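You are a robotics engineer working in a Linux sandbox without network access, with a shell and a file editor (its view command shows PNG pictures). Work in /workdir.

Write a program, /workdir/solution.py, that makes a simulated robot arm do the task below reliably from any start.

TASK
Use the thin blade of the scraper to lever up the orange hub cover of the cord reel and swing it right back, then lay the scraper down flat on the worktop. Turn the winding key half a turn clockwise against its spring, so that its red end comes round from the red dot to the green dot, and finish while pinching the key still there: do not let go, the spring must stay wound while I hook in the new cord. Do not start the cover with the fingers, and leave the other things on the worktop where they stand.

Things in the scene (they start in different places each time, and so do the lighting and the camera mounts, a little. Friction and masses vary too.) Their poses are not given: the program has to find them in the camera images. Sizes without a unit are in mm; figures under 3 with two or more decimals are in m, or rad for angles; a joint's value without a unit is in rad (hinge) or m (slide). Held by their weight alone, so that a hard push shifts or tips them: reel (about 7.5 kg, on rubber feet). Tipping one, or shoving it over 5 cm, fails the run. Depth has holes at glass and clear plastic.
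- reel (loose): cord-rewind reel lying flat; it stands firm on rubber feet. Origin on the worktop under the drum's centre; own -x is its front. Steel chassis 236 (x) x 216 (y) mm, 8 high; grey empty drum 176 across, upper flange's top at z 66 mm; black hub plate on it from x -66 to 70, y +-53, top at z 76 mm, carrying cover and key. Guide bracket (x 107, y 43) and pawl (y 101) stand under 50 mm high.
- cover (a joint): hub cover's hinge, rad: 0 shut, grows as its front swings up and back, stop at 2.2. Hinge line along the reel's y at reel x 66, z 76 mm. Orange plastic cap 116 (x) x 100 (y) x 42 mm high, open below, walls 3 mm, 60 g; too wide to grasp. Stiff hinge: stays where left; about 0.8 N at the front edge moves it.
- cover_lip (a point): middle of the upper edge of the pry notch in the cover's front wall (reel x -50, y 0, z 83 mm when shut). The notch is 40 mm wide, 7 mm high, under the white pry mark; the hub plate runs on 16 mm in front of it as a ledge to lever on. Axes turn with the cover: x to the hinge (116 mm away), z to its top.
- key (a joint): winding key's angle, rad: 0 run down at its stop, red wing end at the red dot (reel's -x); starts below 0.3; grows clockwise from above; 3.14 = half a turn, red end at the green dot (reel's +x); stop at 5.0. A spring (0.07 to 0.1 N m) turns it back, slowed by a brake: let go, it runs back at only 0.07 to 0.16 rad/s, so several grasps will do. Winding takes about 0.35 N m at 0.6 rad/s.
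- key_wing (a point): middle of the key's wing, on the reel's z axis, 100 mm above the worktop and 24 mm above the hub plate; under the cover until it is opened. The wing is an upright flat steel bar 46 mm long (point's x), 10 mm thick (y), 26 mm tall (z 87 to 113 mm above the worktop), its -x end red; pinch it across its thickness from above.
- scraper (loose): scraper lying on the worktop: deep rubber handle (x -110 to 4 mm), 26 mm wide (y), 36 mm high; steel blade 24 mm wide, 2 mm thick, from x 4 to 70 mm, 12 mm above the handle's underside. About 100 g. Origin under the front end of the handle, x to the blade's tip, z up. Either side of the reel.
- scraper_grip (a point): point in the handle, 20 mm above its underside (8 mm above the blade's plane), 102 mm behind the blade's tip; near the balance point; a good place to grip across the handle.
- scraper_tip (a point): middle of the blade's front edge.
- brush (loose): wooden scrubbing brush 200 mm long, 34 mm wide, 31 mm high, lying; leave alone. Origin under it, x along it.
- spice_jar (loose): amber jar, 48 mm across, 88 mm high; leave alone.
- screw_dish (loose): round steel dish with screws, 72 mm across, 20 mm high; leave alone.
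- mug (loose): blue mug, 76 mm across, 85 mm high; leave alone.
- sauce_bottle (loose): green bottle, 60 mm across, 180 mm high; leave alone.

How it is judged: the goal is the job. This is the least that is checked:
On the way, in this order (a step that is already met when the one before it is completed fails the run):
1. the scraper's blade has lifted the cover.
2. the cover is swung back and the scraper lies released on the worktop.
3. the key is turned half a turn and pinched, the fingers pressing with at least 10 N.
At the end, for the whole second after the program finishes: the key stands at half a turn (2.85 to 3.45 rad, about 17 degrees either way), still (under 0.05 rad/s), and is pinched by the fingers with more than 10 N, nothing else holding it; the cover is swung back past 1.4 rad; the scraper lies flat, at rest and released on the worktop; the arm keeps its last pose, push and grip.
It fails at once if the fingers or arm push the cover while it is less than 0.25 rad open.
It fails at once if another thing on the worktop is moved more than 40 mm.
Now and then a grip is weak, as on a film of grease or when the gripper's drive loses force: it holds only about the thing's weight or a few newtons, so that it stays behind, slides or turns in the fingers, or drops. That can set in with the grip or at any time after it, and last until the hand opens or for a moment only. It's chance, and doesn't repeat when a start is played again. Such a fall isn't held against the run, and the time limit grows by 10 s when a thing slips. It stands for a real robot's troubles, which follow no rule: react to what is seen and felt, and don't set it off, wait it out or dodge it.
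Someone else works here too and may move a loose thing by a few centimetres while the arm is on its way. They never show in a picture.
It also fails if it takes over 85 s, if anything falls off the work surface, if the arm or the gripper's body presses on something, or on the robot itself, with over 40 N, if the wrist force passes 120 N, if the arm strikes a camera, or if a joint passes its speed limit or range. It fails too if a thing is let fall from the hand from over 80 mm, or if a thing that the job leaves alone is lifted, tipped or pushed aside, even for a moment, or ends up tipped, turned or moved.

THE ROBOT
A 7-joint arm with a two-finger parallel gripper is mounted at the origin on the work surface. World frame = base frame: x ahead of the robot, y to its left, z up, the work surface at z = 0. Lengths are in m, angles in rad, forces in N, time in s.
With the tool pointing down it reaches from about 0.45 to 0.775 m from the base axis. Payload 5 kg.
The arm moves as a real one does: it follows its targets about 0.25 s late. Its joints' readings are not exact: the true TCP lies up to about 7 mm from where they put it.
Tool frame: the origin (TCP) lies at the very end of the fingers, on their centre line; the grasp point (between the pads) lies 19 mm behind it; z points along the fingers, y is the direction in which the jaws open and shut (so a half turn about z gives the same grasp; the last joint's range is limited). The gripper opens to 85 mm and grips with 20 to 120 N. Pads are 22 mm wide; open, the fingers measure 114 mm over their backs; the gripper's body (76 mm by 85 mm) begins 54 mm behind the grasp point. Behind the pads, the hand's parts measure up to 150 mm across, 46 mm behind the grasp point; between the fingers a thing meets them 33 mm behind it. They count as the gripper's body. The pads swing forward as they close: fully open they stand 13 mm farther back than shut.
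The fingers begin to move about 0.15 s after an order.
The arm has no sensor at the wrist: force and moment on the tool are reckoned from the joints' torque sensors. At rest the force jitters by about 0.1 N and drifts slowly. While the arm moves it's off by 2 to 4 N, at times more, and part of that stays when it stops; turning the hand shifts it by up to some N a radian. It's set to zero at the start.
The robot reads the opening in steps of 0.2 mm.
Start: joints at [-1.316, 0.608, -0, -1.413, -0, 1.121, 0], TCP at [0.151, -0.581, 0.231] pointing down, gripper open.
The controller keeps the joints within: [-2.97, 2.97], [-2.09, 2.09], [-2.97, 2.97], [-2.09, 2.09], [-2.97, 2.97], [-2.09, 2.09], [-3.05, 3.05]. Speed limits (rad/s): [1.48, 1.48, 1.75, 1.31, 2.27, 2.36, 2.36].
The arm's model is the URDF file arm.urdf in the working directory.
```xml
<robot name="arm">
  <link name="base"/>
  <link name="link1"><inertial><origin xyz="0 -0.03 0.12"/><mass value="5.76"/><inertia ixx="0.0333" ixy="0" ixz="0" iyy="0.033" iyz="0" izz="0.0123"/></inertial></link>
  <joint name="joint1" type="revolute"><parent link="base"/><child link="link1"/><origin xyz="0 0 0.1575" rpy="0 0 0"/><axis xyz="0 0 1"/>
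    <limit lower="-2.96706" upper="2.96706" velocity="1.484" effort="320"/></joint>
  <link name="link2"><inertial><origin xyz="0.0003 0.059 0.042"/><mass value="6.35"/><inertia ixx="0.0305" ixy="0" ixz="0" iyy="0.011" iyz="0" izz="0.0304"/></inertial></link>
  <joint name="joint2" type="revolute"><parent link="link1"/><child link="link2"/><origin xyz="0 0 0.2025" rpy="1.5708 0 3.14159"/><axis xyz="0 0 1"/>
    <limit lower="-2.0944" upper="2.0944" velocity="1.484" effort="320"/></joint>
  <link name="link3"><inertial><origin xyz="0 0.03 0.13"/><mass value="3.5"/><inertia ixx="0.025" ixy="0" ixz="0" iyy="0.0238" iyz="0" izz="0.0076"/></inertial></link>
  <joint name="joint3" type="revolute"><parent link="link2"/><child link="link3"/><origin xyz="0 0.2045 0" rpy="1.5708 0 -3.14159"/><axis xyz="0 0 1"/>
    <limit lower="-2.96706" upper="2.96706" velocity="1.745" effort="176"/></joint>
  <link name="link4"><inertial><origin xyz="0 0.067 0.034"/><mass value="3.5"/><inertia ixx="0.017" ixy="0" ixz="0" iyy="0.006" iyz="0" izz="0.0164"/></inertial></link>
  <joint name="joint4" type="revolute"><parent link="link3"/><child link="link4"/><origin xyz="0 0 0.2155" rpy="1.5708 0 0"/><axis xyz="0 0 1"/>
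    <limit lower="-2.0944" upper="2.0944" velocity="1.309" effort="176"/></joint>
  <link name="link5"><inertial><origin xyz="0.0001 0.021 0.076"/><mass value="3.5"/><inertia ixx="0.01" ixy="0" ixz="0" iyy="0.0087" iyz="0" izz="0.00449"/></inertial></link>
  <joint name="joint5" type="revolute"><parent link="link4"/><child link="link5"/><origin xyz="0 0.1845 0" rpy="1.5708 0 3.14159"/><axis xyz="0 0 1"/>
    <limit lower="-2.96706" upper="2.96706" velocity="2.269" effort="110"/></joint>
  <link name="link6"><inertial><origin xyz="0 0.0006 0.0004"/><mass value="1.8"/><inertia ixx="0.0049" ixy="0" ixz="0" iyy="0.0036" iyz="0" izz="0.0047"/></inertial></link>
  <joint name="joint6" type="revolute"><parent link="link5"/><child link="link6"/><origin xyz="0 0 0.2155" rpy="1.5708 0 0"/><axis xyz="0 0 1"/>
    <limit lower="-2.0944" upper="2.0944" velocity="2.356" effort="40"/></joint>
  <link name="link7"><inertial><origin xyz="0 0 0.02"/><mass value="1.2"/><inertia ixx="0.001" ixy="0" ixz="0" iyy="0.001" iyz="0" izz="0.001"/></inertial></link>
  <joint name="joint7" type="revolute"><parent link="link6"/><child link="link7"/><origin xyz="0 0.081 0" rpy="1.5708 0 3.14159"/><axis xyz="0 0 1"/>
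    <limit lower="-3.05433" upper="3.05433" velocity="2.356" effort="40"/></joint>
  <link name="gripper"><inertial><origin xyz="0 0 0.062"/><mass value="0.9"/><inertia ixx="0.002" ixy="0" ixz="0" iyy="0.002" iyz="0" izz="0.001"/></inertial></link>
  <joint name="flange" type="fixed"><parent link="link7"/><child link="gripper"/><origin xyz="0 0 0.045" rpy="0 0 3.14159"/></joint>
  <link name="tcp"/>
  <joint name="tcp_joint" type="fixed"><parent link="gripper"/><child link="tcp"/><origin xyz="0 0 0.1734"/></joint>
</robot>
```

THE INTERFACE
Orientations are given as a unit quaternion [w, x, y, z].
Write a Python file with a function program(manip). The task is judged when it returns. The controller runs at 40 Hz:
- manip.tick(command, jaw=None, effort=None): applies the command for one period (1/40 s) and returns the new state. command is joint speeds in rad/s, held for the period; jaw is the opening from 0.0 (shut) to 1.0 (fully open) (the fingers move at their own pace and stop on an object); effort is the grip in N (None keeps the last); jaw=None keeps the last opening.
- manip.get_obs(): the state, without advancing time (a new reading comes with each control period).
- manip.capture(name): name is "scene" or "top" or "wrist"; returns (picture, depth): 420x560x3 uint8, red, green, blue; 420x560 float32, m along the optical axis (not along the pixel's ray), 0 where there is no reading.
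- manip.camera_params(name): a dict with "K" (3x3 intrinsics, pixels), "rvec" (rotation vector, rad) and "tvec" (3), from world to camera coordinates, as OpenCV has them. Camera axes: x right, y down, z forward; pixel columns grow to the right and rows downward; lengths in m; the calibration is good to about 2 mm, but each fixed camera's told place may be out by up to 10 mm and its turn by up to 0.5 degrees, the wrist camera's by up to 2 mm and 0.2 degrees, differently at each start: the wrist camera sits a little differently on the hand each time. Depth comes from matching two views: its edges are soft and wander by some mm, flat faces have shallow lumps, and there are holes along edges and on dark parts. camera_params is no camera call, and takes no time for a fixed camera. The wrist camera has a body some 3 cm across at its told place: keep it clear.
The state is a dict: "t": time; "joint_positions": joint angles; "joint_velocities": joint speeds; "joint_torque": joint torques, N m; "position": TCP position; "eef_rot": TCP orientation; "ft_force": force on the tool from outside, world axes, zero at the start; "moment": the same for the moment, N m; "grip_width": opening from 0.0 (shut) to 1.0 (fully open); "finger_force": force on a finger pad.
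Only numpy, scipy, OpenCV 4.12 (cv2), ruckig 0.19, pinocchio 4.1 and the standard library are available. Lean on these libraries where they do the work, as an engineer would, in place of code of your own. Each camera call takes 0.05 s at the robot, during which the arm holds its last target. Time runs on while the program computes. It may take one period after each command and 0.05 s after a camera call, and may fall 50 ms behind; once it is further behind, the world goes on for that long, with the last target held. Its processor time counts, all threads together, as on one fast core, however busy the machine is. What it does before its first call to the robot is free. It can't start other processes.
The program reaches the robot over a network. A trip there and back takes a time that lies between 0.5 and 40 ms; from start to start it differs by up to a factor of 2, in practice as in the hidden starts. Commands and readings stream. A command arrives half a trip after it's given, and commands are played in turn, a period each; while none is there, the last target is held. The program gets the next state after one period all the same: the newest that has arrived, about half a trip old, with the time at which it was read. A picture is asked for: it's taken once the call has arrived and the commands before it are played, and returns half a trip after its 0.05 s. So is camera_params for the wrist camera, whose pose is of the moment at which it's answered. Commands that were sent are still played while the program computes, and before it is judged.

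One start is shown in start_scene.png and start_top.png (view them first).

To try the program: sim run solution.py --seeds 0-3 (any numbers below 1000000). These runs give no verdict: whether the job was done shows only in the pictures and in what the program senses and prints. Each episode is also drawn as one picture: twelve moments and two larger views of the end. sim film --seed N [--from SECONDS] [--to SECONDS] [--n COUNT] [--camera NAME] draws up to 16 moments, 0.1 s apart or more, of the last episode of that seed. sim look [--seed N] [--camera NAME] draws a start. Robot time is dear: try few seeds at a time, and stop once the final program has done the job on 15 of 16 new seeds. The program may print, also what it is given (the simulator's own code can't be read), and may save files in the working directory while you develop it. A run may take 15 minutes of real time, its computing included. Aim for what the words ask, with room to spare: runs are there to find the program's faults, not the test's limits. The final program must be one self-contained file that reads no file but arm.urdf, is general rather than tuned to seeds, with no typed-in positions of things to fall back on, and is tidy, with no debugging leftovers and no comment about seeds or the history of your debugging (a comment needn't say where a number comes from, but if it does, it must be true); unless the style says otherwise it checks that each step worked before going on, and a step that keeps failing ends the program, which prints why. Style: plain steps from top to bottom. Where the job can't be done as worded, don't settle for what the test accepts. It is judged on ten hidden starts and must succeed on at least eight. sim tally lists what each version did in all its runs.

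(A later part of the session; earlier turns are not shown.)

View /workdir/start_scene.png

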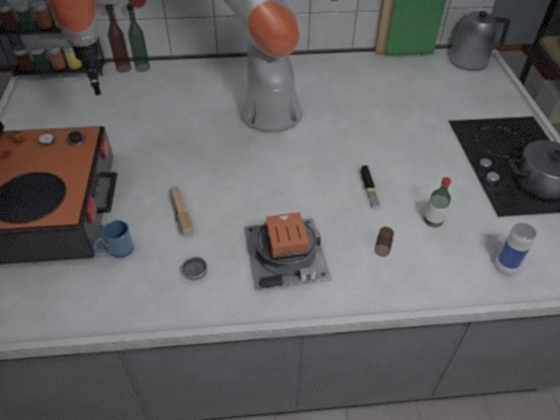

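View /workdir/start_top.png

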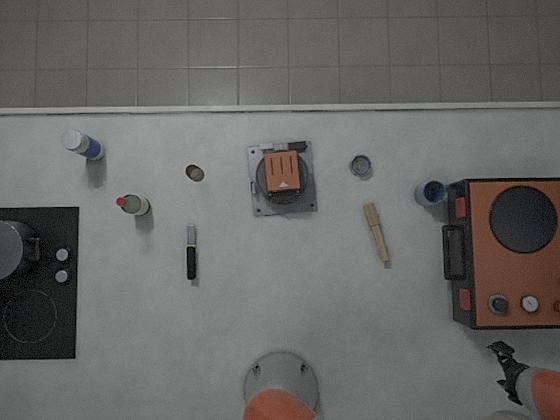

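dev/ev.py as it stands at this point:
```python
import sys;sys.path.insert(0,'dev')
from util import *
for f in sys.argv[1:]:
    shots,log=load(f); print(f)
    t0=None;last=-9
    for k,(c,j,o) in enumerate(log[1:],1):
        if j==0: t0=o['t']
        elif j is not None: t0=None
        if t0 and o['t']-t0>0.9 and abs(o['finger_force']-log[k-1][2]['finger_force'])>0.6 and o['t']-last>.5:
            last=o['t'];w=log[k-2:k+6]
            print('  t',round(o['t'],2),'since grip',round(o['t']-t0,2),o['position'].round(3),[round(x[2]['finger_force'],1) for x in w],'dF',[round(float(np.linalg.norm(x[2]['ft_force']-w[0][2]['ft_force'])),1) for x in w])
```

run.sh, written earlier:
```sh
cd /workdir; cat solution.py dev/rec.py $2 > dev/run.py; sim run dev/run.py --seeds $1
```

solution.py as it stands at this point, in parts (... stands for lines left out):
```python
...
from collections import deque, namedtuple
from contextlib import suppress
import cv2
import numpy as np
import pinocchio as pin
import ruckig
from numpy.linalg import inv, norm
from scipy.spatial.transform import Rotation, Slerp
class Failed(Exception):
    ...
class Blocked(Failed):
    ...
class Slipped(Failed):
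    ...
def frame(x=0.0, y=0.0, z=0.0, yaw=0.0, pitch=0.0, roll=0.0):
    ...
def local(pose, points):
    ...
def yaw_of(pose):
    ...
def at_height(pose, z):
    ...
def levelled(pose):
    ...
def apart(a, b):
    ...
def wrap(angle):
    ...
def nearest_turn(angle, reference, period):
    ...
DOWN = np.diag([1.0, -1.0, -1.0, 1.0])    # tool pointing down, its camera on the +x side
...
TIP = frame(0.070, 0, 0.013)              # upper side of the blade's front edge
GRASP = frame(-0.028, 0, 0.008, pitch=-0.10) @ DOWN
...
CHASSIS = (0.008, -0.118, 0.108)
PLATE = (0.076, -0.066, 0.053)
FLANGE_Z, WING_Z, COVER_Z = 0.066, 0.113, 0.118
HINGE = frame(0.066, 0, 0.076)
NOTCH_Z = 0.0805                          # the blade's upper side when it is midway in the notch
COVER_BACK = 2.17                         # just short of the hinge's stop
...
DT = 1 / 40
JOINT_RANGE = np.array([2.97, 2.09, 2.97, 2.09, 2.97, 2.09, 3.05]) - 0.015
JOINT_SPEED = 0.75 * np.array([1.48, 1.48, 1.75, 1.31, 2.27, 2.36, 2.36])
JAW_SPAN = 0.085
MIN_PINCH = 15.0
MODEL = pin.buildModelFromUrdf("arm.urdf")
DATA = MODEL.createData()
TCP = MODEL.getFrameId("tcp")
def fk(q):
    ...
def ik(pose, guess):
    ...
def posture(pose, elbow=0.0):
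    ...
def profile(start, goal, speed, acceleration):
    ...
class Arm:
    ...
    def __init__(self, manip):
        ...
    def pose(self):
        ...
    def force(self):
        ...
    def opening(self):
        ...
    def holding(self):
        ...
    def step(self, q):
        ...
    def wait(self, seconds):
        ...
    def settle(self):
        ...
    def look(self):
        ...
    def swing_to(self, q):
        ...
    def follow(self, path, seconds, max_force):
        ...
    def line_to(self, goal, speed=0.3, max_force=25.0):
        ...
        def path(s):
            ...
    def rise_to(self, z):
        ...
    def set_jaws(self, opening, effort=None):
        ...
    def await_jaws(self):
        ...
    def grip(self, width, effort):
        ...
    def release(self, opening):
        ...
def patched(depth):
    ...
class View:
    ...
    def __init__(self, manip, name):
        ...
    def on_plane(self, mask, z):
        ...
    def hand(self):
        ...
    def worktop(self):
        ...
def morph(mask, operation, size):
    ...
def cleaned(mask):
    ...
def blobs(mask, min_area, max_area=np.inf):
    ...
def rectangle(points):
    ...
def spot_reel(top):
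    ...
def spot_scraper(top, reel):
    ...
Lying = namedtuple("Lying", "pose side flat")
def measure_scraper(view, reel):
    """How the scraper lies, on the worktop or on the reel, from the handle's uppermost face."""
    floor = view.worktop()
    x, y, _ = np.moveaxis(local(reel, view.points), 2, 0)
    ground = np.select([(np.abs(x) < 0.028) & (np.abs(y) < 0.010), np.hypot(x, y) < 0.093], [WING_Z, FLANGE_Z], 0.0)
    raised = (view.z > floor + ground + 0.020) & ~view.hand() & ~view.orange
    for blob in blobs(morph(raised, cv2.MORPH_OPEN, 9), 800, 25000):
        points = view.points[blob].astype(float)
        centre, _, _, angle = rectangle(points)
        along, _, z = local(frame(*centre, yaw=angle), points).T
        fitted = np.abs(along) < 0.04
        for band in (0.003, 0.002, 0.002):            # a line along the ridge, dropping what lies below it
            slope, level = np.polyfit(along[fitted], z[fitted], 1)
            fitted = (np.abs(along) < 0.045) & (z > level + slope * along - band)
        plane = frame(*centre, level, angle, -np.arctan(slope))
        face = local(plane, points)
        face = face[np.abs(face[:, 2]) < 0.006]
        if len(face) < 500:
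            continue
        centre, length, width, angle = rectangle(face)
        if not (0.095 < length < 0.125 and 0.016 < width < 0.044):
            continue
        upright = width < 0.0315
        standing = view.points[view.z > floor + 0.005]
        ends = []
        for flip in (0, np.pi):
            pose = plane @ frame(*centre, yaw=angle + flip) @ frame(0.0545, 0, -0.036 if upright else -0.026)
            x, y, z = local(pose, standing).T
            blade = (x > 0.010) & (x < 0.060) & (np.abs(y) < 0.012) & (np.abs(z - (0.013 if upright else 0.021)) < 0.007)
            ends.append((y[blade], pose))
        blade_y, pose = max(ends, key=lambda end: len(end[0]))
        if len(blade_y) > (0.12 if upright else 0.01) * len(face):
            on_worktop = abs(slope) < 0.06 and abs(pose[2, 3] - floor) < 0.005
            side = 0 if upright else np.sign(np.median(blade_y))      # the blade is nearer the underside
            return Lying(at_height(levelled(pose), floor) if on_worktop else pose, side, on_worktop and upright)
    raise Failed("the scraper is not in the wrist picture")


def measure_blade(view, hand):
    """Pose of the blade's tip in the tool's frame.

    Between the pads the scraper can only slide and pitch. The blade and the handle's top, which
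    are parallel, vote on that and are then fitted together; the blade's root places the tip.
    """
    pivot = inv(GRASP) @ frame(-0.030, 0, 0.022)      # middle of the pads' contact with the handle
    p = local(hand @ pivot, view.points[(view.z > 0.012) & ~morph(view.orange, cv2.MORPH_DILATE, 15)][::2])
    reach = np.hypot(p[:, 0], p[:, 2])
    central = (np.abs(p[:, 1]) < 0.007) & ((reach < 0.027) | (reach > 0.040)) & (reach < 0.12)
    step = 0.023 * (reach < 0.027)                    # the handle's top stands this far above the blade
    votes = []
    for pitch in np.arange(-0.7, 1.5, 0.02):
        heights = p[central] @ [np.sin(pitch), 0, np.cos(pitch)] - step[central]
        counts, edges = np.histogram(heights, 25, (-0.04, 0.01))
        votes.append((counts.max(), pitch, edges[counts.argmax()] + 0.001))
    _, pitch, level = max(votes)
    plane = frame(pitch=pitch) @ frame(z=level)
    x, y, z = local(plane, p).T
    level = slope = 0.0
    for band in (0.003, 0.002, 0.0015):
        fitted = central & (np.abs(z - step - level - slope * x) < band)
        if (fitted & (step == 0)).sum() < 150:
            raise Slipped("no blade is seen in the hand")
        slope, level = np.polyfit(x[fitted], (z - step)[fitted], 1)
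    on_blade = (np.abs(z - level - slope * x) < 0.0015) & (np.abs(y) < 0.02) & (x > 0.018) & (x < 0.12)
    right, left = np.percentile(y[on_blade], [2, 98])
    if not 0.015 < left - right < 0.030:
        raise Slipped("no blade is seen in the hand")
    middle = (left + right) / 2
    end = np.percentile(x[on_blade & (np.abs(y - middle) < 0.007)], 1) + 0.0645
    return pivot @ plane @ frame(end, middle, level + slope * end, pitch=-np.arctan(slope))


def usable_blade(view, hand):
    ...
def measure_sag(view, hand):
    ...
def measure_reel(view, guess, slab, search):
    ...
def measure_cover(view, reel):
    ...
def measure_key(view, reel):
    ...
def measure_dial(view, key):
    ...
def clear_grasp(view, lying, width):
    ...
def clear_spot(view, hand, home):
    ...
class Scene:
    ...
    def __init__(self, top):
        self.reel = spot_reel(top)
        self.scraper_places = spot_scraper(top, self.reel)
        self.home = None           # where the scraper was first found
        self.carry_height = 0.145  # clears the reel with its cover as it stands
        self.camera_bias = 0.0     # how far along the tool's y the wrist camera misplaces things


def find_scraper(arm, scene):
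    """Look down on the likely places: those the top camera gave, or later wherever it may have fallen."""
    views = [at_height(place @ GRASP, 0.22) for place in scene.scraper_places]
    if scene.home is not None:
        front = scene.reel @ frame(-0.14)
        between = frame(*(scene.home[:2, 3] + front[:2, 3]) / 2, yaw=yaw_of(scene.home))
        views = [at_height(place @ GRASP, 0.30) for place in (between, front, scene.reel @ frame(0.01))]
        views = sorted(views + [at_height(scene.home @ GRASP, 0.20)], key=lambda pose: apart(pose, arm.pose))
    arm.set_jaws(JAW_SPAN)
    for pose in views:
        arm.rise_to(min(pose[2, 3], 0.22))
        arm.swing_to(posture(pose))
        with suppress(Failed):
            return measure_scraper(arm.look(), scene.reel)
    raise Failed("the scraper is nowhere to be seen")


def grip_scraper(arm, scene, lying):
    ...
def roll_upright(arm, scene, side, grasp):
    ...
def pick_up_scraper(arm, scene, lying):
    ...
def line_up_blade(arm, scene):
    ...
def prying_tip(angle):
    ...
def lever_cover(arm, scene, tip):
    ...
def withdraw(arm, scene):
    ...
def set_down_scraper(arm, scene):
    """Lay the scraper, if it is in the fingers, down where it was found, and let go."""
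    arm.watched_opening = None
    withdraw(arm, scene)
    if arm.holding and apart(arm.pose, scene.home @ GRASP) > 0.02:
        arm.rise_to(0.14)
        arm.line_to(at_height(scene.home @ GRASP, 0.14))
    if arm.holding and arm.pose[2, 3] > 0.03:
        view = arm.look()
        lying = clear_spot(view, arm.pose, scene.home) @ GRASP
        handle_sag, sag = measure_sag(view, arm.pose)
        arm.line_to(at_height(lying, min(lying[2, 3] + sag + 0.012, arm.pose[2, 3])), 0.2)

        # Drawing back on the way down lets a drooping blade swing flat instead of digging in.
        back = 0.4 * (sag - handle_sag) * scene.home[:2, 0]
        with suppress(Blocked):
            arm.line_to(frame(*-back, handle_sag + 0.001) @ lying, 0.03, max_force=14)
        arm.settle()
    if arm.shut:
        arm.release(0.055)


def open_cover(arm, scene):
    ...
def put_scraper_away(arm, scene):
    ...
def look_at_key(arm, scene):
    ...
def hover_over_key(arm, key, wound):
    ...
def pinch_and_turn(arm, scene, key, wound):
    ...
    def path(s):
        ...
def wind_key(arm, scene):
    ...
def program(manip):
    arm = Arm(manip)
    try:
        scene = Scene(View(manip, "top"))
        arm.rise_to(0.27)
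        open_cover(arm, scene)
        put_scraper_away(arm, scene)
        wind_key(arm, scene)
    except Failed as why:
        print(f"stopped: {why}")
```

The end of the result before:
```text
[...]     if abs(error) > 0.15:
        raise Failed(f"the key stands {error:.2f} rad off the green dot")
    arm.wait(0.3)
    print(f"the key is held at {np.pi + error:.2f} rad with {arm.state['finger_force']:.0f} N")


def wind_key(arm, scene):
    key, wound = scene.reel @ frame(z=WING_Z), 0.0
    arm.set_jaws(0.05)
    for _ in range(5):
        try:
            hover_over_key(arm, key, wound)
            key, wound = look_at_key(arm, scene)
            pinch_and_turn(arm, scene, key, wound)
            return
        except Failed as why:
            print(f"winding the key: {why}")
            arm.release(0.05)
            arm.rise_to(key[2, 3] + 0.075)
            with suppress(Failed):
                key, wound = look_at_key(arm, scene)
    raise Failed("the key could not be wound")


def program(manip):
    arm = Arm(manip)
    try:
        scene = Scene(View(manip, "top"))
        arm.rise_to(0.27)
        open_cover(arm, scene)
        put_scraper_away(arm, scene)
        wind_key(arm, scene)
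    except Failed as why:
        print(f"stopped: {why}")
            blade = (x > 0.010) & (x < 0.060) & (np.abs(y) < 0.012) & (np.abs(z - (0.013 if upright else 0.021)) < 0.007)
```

```bash
cd /workdir; python - <<'E'
s=open('solution.py').read()
def rep(a,b):
    global s
    assert s.count(a)==1,a
    s=s.replace(a,b)
rep("if (fitted & (step == 0)).sum() < 150:","if (fitted & (x > 0.03)).sum() < 150:")
rep('''            blade = (x > 0.010) & (x < 0.060) & (np.abs(y) < 0.012) & (np.abs(z - (0.013 if upright else 0.021)) < 0.007)
''','''            blade = (x > 0.010) & (x < 0.060) & (np.abs(y) < 0.012) & (np.abs(z - blade_z) < 0.007)
''')
rep("        upright = width < 0.0315\n","        upright = width < 0.0315\n        handle_z, blade_z = (0.036, 0.013) if upright else (0.026, 0.021)\n")
rep("frame(0.0545, 0, -0.036 if upright else -0.026)","frame(0.0545, 0, -handle_z)")
rep('''def find_scraper(arm''','''def survey(arm):
    for _ in range(3):
        try:
            return Scene(View(arm.manip, "top"))
        except Failed as why:
            print(f"looking over the worktop: {why}")
    raise Failed("the things could not be found")


def find_scraper(arm''')
rep('''        scene = Scene(View(manip, "top"))
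        arm.rise_to(0.27)
''','''        scene = survey(arm)
        arm.rise_to(0.27)                 # over the clutter beside the start pose
''')
rep('''        lying = clear_spot(view, arm.pose, scene.home) @ GRASP
''','''        landed = clear_spot(view, arm.pose, scene.home) @ GRASP
''')
rep("at_height(lying, min(lying[2, 3]","at_height(landed, min(landed[2, 3]")
rep("handle_sag + 0.001) @ lying","handle_sag + 0.001) @ landed")
open('solution.py','w').write(s)
E
cat > dev/x.py <<'E'
_s=spot_reel
spot_reel=lambda top:_s(top)@frame(*OFF)
put_scraper_away=lambda a,s:None
wind_key=lambda a,s:None
E
mv data/r_* old/; (echo "OFF=(0.035,-0.025,0,0.12)"; cat dev/x.py) > dev/y.py; bash dev/run.sh 29-29 dev/y.py; (echo "OFF=(-0.035,0.025,0,-0.12)"; cat dev/x.py) > dev/y.py; bash dev/run.sh 30-30 dev/y.py
```

```text
seed 29: ran (22.18 s, 0.06 s of it while the program computed)
  peaks (forces smoothed over 0.04 s; joint_speed as a share of its limit): {'wrist_N': 9.83, 'joint_speed': 0.75}
  printed:
    the cover is back at 2.13 rad
    saved data/r_2183409.pkl t 20.8833
seed 29 drawn, picture: /workdir/pics/film_40_29.png
1 run
seed 30: ran (37.73 s, 0.32 s of it while the program computed)
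  peaks (forces smoothed over 0.04 s; joint_speed as a share of its limit): {'wrist_N': 8.42, 'joint_speed': 0.71}
  printed:
    opening the cover: the grip gave way: 12 N, 25.7 mm open
    opening the cover: the grip gave way: 14 N, 25.6 mm open
    the cover is back at 2.13 rad
    saved data/r_2183965.pkl t 36.375
seed 30 drawn, picture: /workdir/pics/film_41_30.png
1 run
```

```bash
cd /workdir; python dev/ev.py data/r_2183965.pkl old/r_2181300.pkl old/r_2180108.pkl old/r_2176509.pkl; sim run solution.py --seeds 100-107
```

```text
data/r_2183965.pkl
  t 13.69 since grip 1.55 [ 0.51  -0.283  0.14 ] [44.1, 44.1, 44.7, 44.7, 44.7, 20.4, 14.2, 12.2] dF [0.0, 0.3, 0.6, 1.0, 1.5, 1.7, 1.4, 1.8]
old/r_2181300.pkl
  t 16.98 since grip 1.53 [ 0.515 -0.124  0.04 ] [2.3, 2.3, 0.0, 0.0, 0.0, 0.0, 0.0, 0.0] dF [0.0, 0.6, 1.5, 1.5, 2.6, 3.1, 2.4, 2.5]
  t 24.84 since grip 1.05 [ 0.515 -0.122  0.064] [44.2, 44.0, 44.9, 45.7, 45.8, 45.8, 45.8, 45.8] dF [0.0, 2.1, 6.4, 0.9, 1.5, 1.5, 1.7, 2.2]
old/r_2180108.pkl
  t 12.91 since grip 0.9 [ 0.512 -0.307  0.032] [44.3, 44.3, 35.8, 31.5, 30.0, 29.4, 29.2, 29.1] dF [0.0, 0.4, 0.8, 1.0, 1.2, 1.1, 0.8, 1.7]
  t 20.02 since grip 8.01 [ 0.533 -0.053  0.083] [28.4, 28.2, 49.6, 48.0, 48.0, 48.0, 48.0, 48.0] dF [0.0, 0.2, 0.6, 1.2, 1.2, 1.4, 1.2, 1.1]
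  t 29.6 since grip 1.5 [ 0.518 -0.061  0.058] [3.9, 4.2, 5.0, 5.4, 5.5, 0.0, 0.0, 0.0] dF [0.0, 0.2, 0.6, 0.2, 0.3, 1.2, 1.8, 1.3]
old/r_2176509.pkl
  t 25.62 since grip 8.06 [ 0.537 -0.008  0.112] [44.6, 44.6, 18.5, 8.8, 6.5, 5.7, 46.7, 46.1] dF [0.0, 0.1, 0.3, 0.5, 0.8, 0.8, 0.5, 0.6]
seed 100: ran (39.85 s)
  peaks (forces smoothed over 0.04 s; joint_speed as a share of its limit): {'wrist_N': 18.26, 'joint_speed': 0.74}
  printed:
    the cover is back at 2.14 rad
    the scraper lies flat on the worktop
    the key is held at 3.08 rad with 60 N
seed 101: ran (39.78 s)
  peaks (forces smoothed over 0.04 s; joint_speed as a share of its limit): {'wrist_N': 11.76, 'joint_speed': 0.75}
  printed:
    the cover is back at 2.13 rad
    the scraper lies flat on the worktop
    the key is held at 3.12 rad with 61 N
seed 102: ran (40.78 s)
  peaks (forces smoothed over 0.04 s; joint_speed as a share of its limit): {'wrist_N': 18.11, 'joint_speed': 0.75}; upsets: ['scraper was moved 26 mm at 2.7 s']
  printed:
    the cover is back at 2.13 rad
    the scraper lies flat on the worktop
    the key is held at 3.09 rad with 60 N
seed 103: ran (38.6 s)
  peaks (forces smoothed over 0.04 s; joint_speed as a share of its limit): {'wrist_N': 10.42, 'joint_speed': 0.69}; upsets: ['scraper was moved 18 mm at 1.6 s']
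  printed:
    the cover is back at 2.15 rad
    the scraper lies flat on the worktop
    the key is held at 3.14 rad with 61 N
seed 104: ran (56.3 s)
  peaks (forces smoothed over 0.04 s; joint_speed as a share of its limit): {'wrist_N': 12.45, 'joint_speed': 0.75}
  printed:
    opening the cover: the grip gave way: 10 N, 25.7 mm open
    the cover is back at 2.13 rad
    the scraper lies flat on the worktop
    the key is held at 3.13 rad with 60 N
seed 105: ran (40.73 s)
  peaks (forces smoothed over 0.04 s; joint_speed as a share of its limit): {'wrist_N': 19.97, 'joint_speed': 0.75}; upsets: ['scraper was moved 29 mm at 3.9 s']
  printed:
    the cover is back at 2.14 rad
    the scraper lies flat on the worktop
    the key is held at 3.12 rad with 60 N
seed 106: ran (38.8 s)
  peaks (forces smoothed over 0.04 s; joint_speed as a share of its limit): {'wrist_N': 16.19, 'joint_speed': 0.69}
  printed:
    the cover is back at 2.13 rad
    the scraper lies flat on the worktop
    the key is held at 3.10 rad with 60 N
seed 107: ran (40.47 s)
  peaks (forces smoothed over 0.04 s; joint_speed as a share of its limit): {'wrist_N': 13.81, 'joint_speed': 0.75}
  printed:
    the cover is back at 2.13 rad
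    the scraper lies flat on the worktop
    the key is held at 3.09 rad with 61 N
seed 100 drawn, picture: /workdir/pics/film_49_100.png
seed 101 drawn, picture: /workdir/pics/film_49_101.png
seed 102 drawn, picture: /workdir/pics/film_49_102.png
seed 103 drawn, picture: /workdir/pics/film_49_103.png
seed 104 drawn, picture: /workdir/pics/film_49_104.png
seed 105 drawn, picture: /workdir/pics/film_49_105.png
seed 106 drawn, picture: /workdir/pics/film_49_106.png
seed 107 drawn, picture: /workdir/pics/film_49_107.png
8 run
```

```bash
cd /workdir; sim run solution.py --seeds 108-115 | grep -v drawn; python - <<'E'
import cv2,glob,numpy as np
t=[]
for s in range(100,116):
    im=cv2.imread(glob.glob(f'pics/film_*_{s}.png')[0]); e=im[675:]
    a=cv2.resize(e[:,:600],(330,248),interpolation=cv2.INTER_AREA); b=cv2.resize(e[100:360,640:1110],(448,248)); c=cv2.resize(im[60:200,20:300],(496,248)); d=cv2.resize(im[510:650,920:1200],(496,248))
    r=np.hstack([a,c,d]); cv2.putText(r,str(s),(5,240),0,.8,(0,255,0),2); t.append(r)
cv2.imwrite('m.png',np.vstack([np.hstack(t[i:i+2]) for i in range(0,16,2)]))
E
```

View /workdir/m.png

```text
seed 108: ran (41.28 s)
  peaks (forces smoothed over 0.04 s; joint_speed as a share of its limit): {'wrist_N': 15.6, 'joint_speed': 0.75}; upsets: ['scraper was moved 27 mm at 2.7 s']
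  printed:
    the cover is back at 2.14 rad
    the scraper lies flat on the worktop
    the key is held at 3.09 rad with 69 N
seed 109: ran (52.41 s)
  peaks (forces smoothed over 0.04 s; joint_speed as a share of its limit): {'wrist_N': 17.47, 'joint_speed': 0.75}
  printed:
    opening the cover: the grip gave way: 10 N, 25.7 mm open
    opening the cover: the grip gave way: 12 N, 25.6 mm open
    the cover is back at 2.14 rad
    the scraper lies flat on the worktop
    the key is held at 3.13 rad with 60 N
seed 110: ran (39.6 s)
  peaks (forces smoothed over 0.04 s; joint_speed as a share of its limit): {'wrist_N': 10.24, 'joint_speed': 0.74}
  printed:
    the cover is back at 2.13 rad
    the scraper lies flat on the worktop
    the key is held at 3.14 rad with 60 N
seed 111: ran (39.6 s)
  peaks (forces smoothed over 0.04 s; joint_speed as a share of its limit): {'wrist_N': 11.71, 'joint_speed': 0.72}
  printed:
    the cover is back at 2.11 rad
    the scraper lies flat on the worktop
    the key is held at 3.13 rad with 61 N
seed 112: ran (52.33 s)
  peaks (forces smoothed over 0.04 s; joint_speed as a share of its limit): {'wrist_N': 18.6, 'joint_speed': 0.75}
  printed:
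    opening the cover: the grip gave way: 10 N, 25.7 mm open
    opening the cover: the grip gave way: 9 N, 25.7 mm open
    the cover is back at 2.13 rad
    the scraper lies flat on the worktop
    the key is held at 3.12 rad with 61 N
seed 113: ran (40.77 s)
  peaks (forces smoothed over 0.04 s; joint_speed as a share of its limit): {'wrist_N': 25.95, 'joint_speed': 0.75}
  printed:
    the cover is back at 2.13 rad
    the scraper lies flat on the worktop
    the key is held at 3.09 rad with 62 N
seed 114: ran (38.29 s)
  peaks (forces smoothed over 0.04 s; joint_speed as a share of its limit): {'wrist_N': 7.72, 'joint_speed': 0.68}
  printed:
    the cover is back at 2.13 rad
    the scraper lies flat on the worktop
    the key is held at 3.15 rad with 61 N
seed 115: ran (40.55 s)
  peaks (forces smoothed over 0.04 s; joint_speed as a share of its limit): {'wrist_N': 18.88, 'joint_speed': 0.75}
  printed:
    the cover is back at 2.14 rad
    the scraper lies flat on the worktop
    the key is held at 3.11 rad with 62 N
8 run
```

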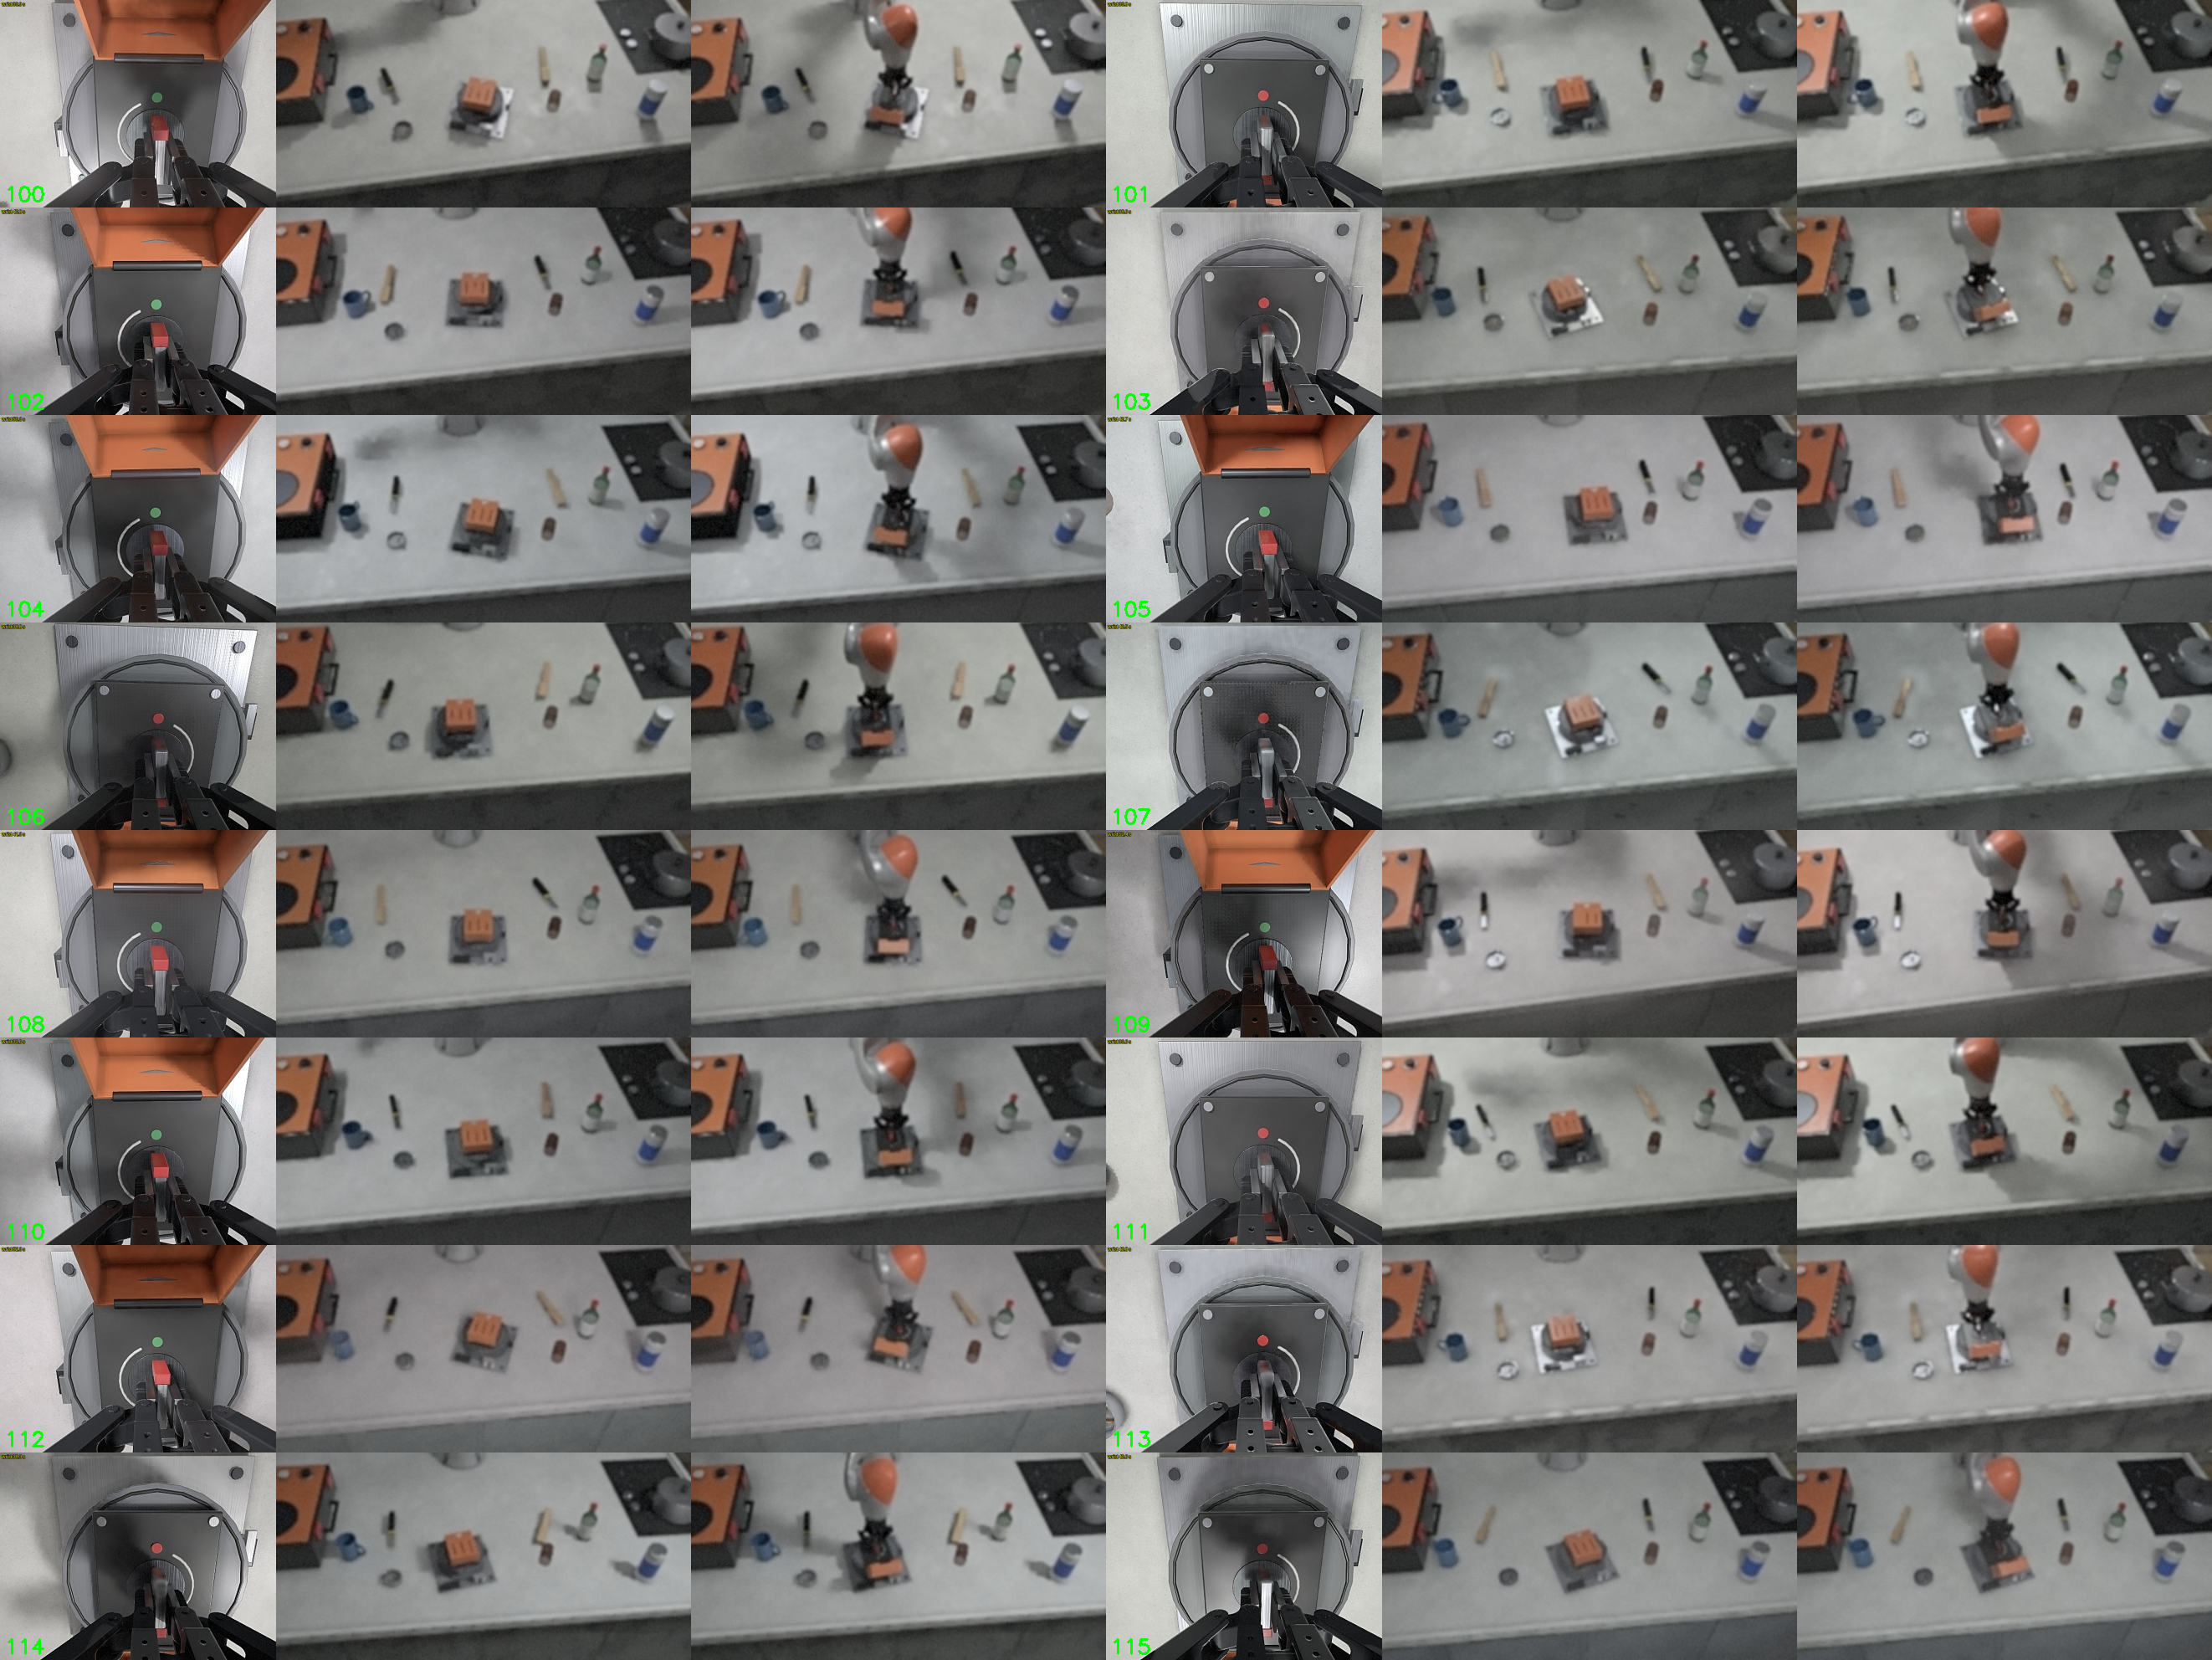

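```bash
cd /workdir; sim tally | tail -12; grep -n -i "seed\|debug\|open(" solution.py; rm -rf old data m.png __pycache__ dev; ls
```

```text
version 12, dev/run.py: 1 runs, on seeds 21; peak wrist force 20 N, highest fall 36 mm, largest shift of a thing to be left alone 0 mm
version 13, dev/run.py: 1 runs, on seeds 22; peak wrist force 114 N, highest fall 18 mm, largest shift of a thing to be left alone 0 mm
version 14, dev/run.py: 1 runs, on seeds 23; peak wrist force 18 N, highest fall 0 mm, largest shift of a thing to be left alone 0 mm
version 15, dev/run.py: 1 runs, on seeds 22; peak wrist force 10 N, highest fall 15 mm, largest shift of a thing to be left alone 0 mm
version 16, dev/run.py: 3 runs, on seeds 24-26; peak wrist force 27 N, highest fall 96 mm, largest shift of a thing to be left alone 0 mm
version 17, dev/run.py: 1 runs, on seeds 22; peak wrist force 8 N, highest fall 14 mm, largest shift of a thing to be left alone 0 mm
version 18, dev/run.py: 1 runs, on seeds 26; peak wrist force 8 N, highest fall 25 mm, largest shift of a thing to be left alone 0 mm
version 19, dev/run.py: 1 runs, on seeds 26; peak wrist force 10 N, highest fall 97 mm, largest shift of a thing to be left alone 0 mm
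version 20, dev/run.py: 2 runs, on seeds 27-28; peak wrist force 20 N, highest fall 147 mm, largest shift of a thing to be left alone 0 mm
version 21, dev/run.py: 1 runs, on seeds 29; peak wrist force 10 N, highest fall 0 mm, largest shift of a thing to be left alone 0 mm
version 22, dev/run.py: 1 runs, on seeds 30; peak wrist force 8 N, highest fall 4 mm, largest shift of a thing to be left alone 0 mm
version 23, solution.py as it stands: 16 runs, on seeds 100-115; peak wrist force 26 N, highest fall 3 mm, largest shift of a thing to be left alone 0 mm
arm.urdf
pics
solution.py
start_scene.png
start_top.png
```

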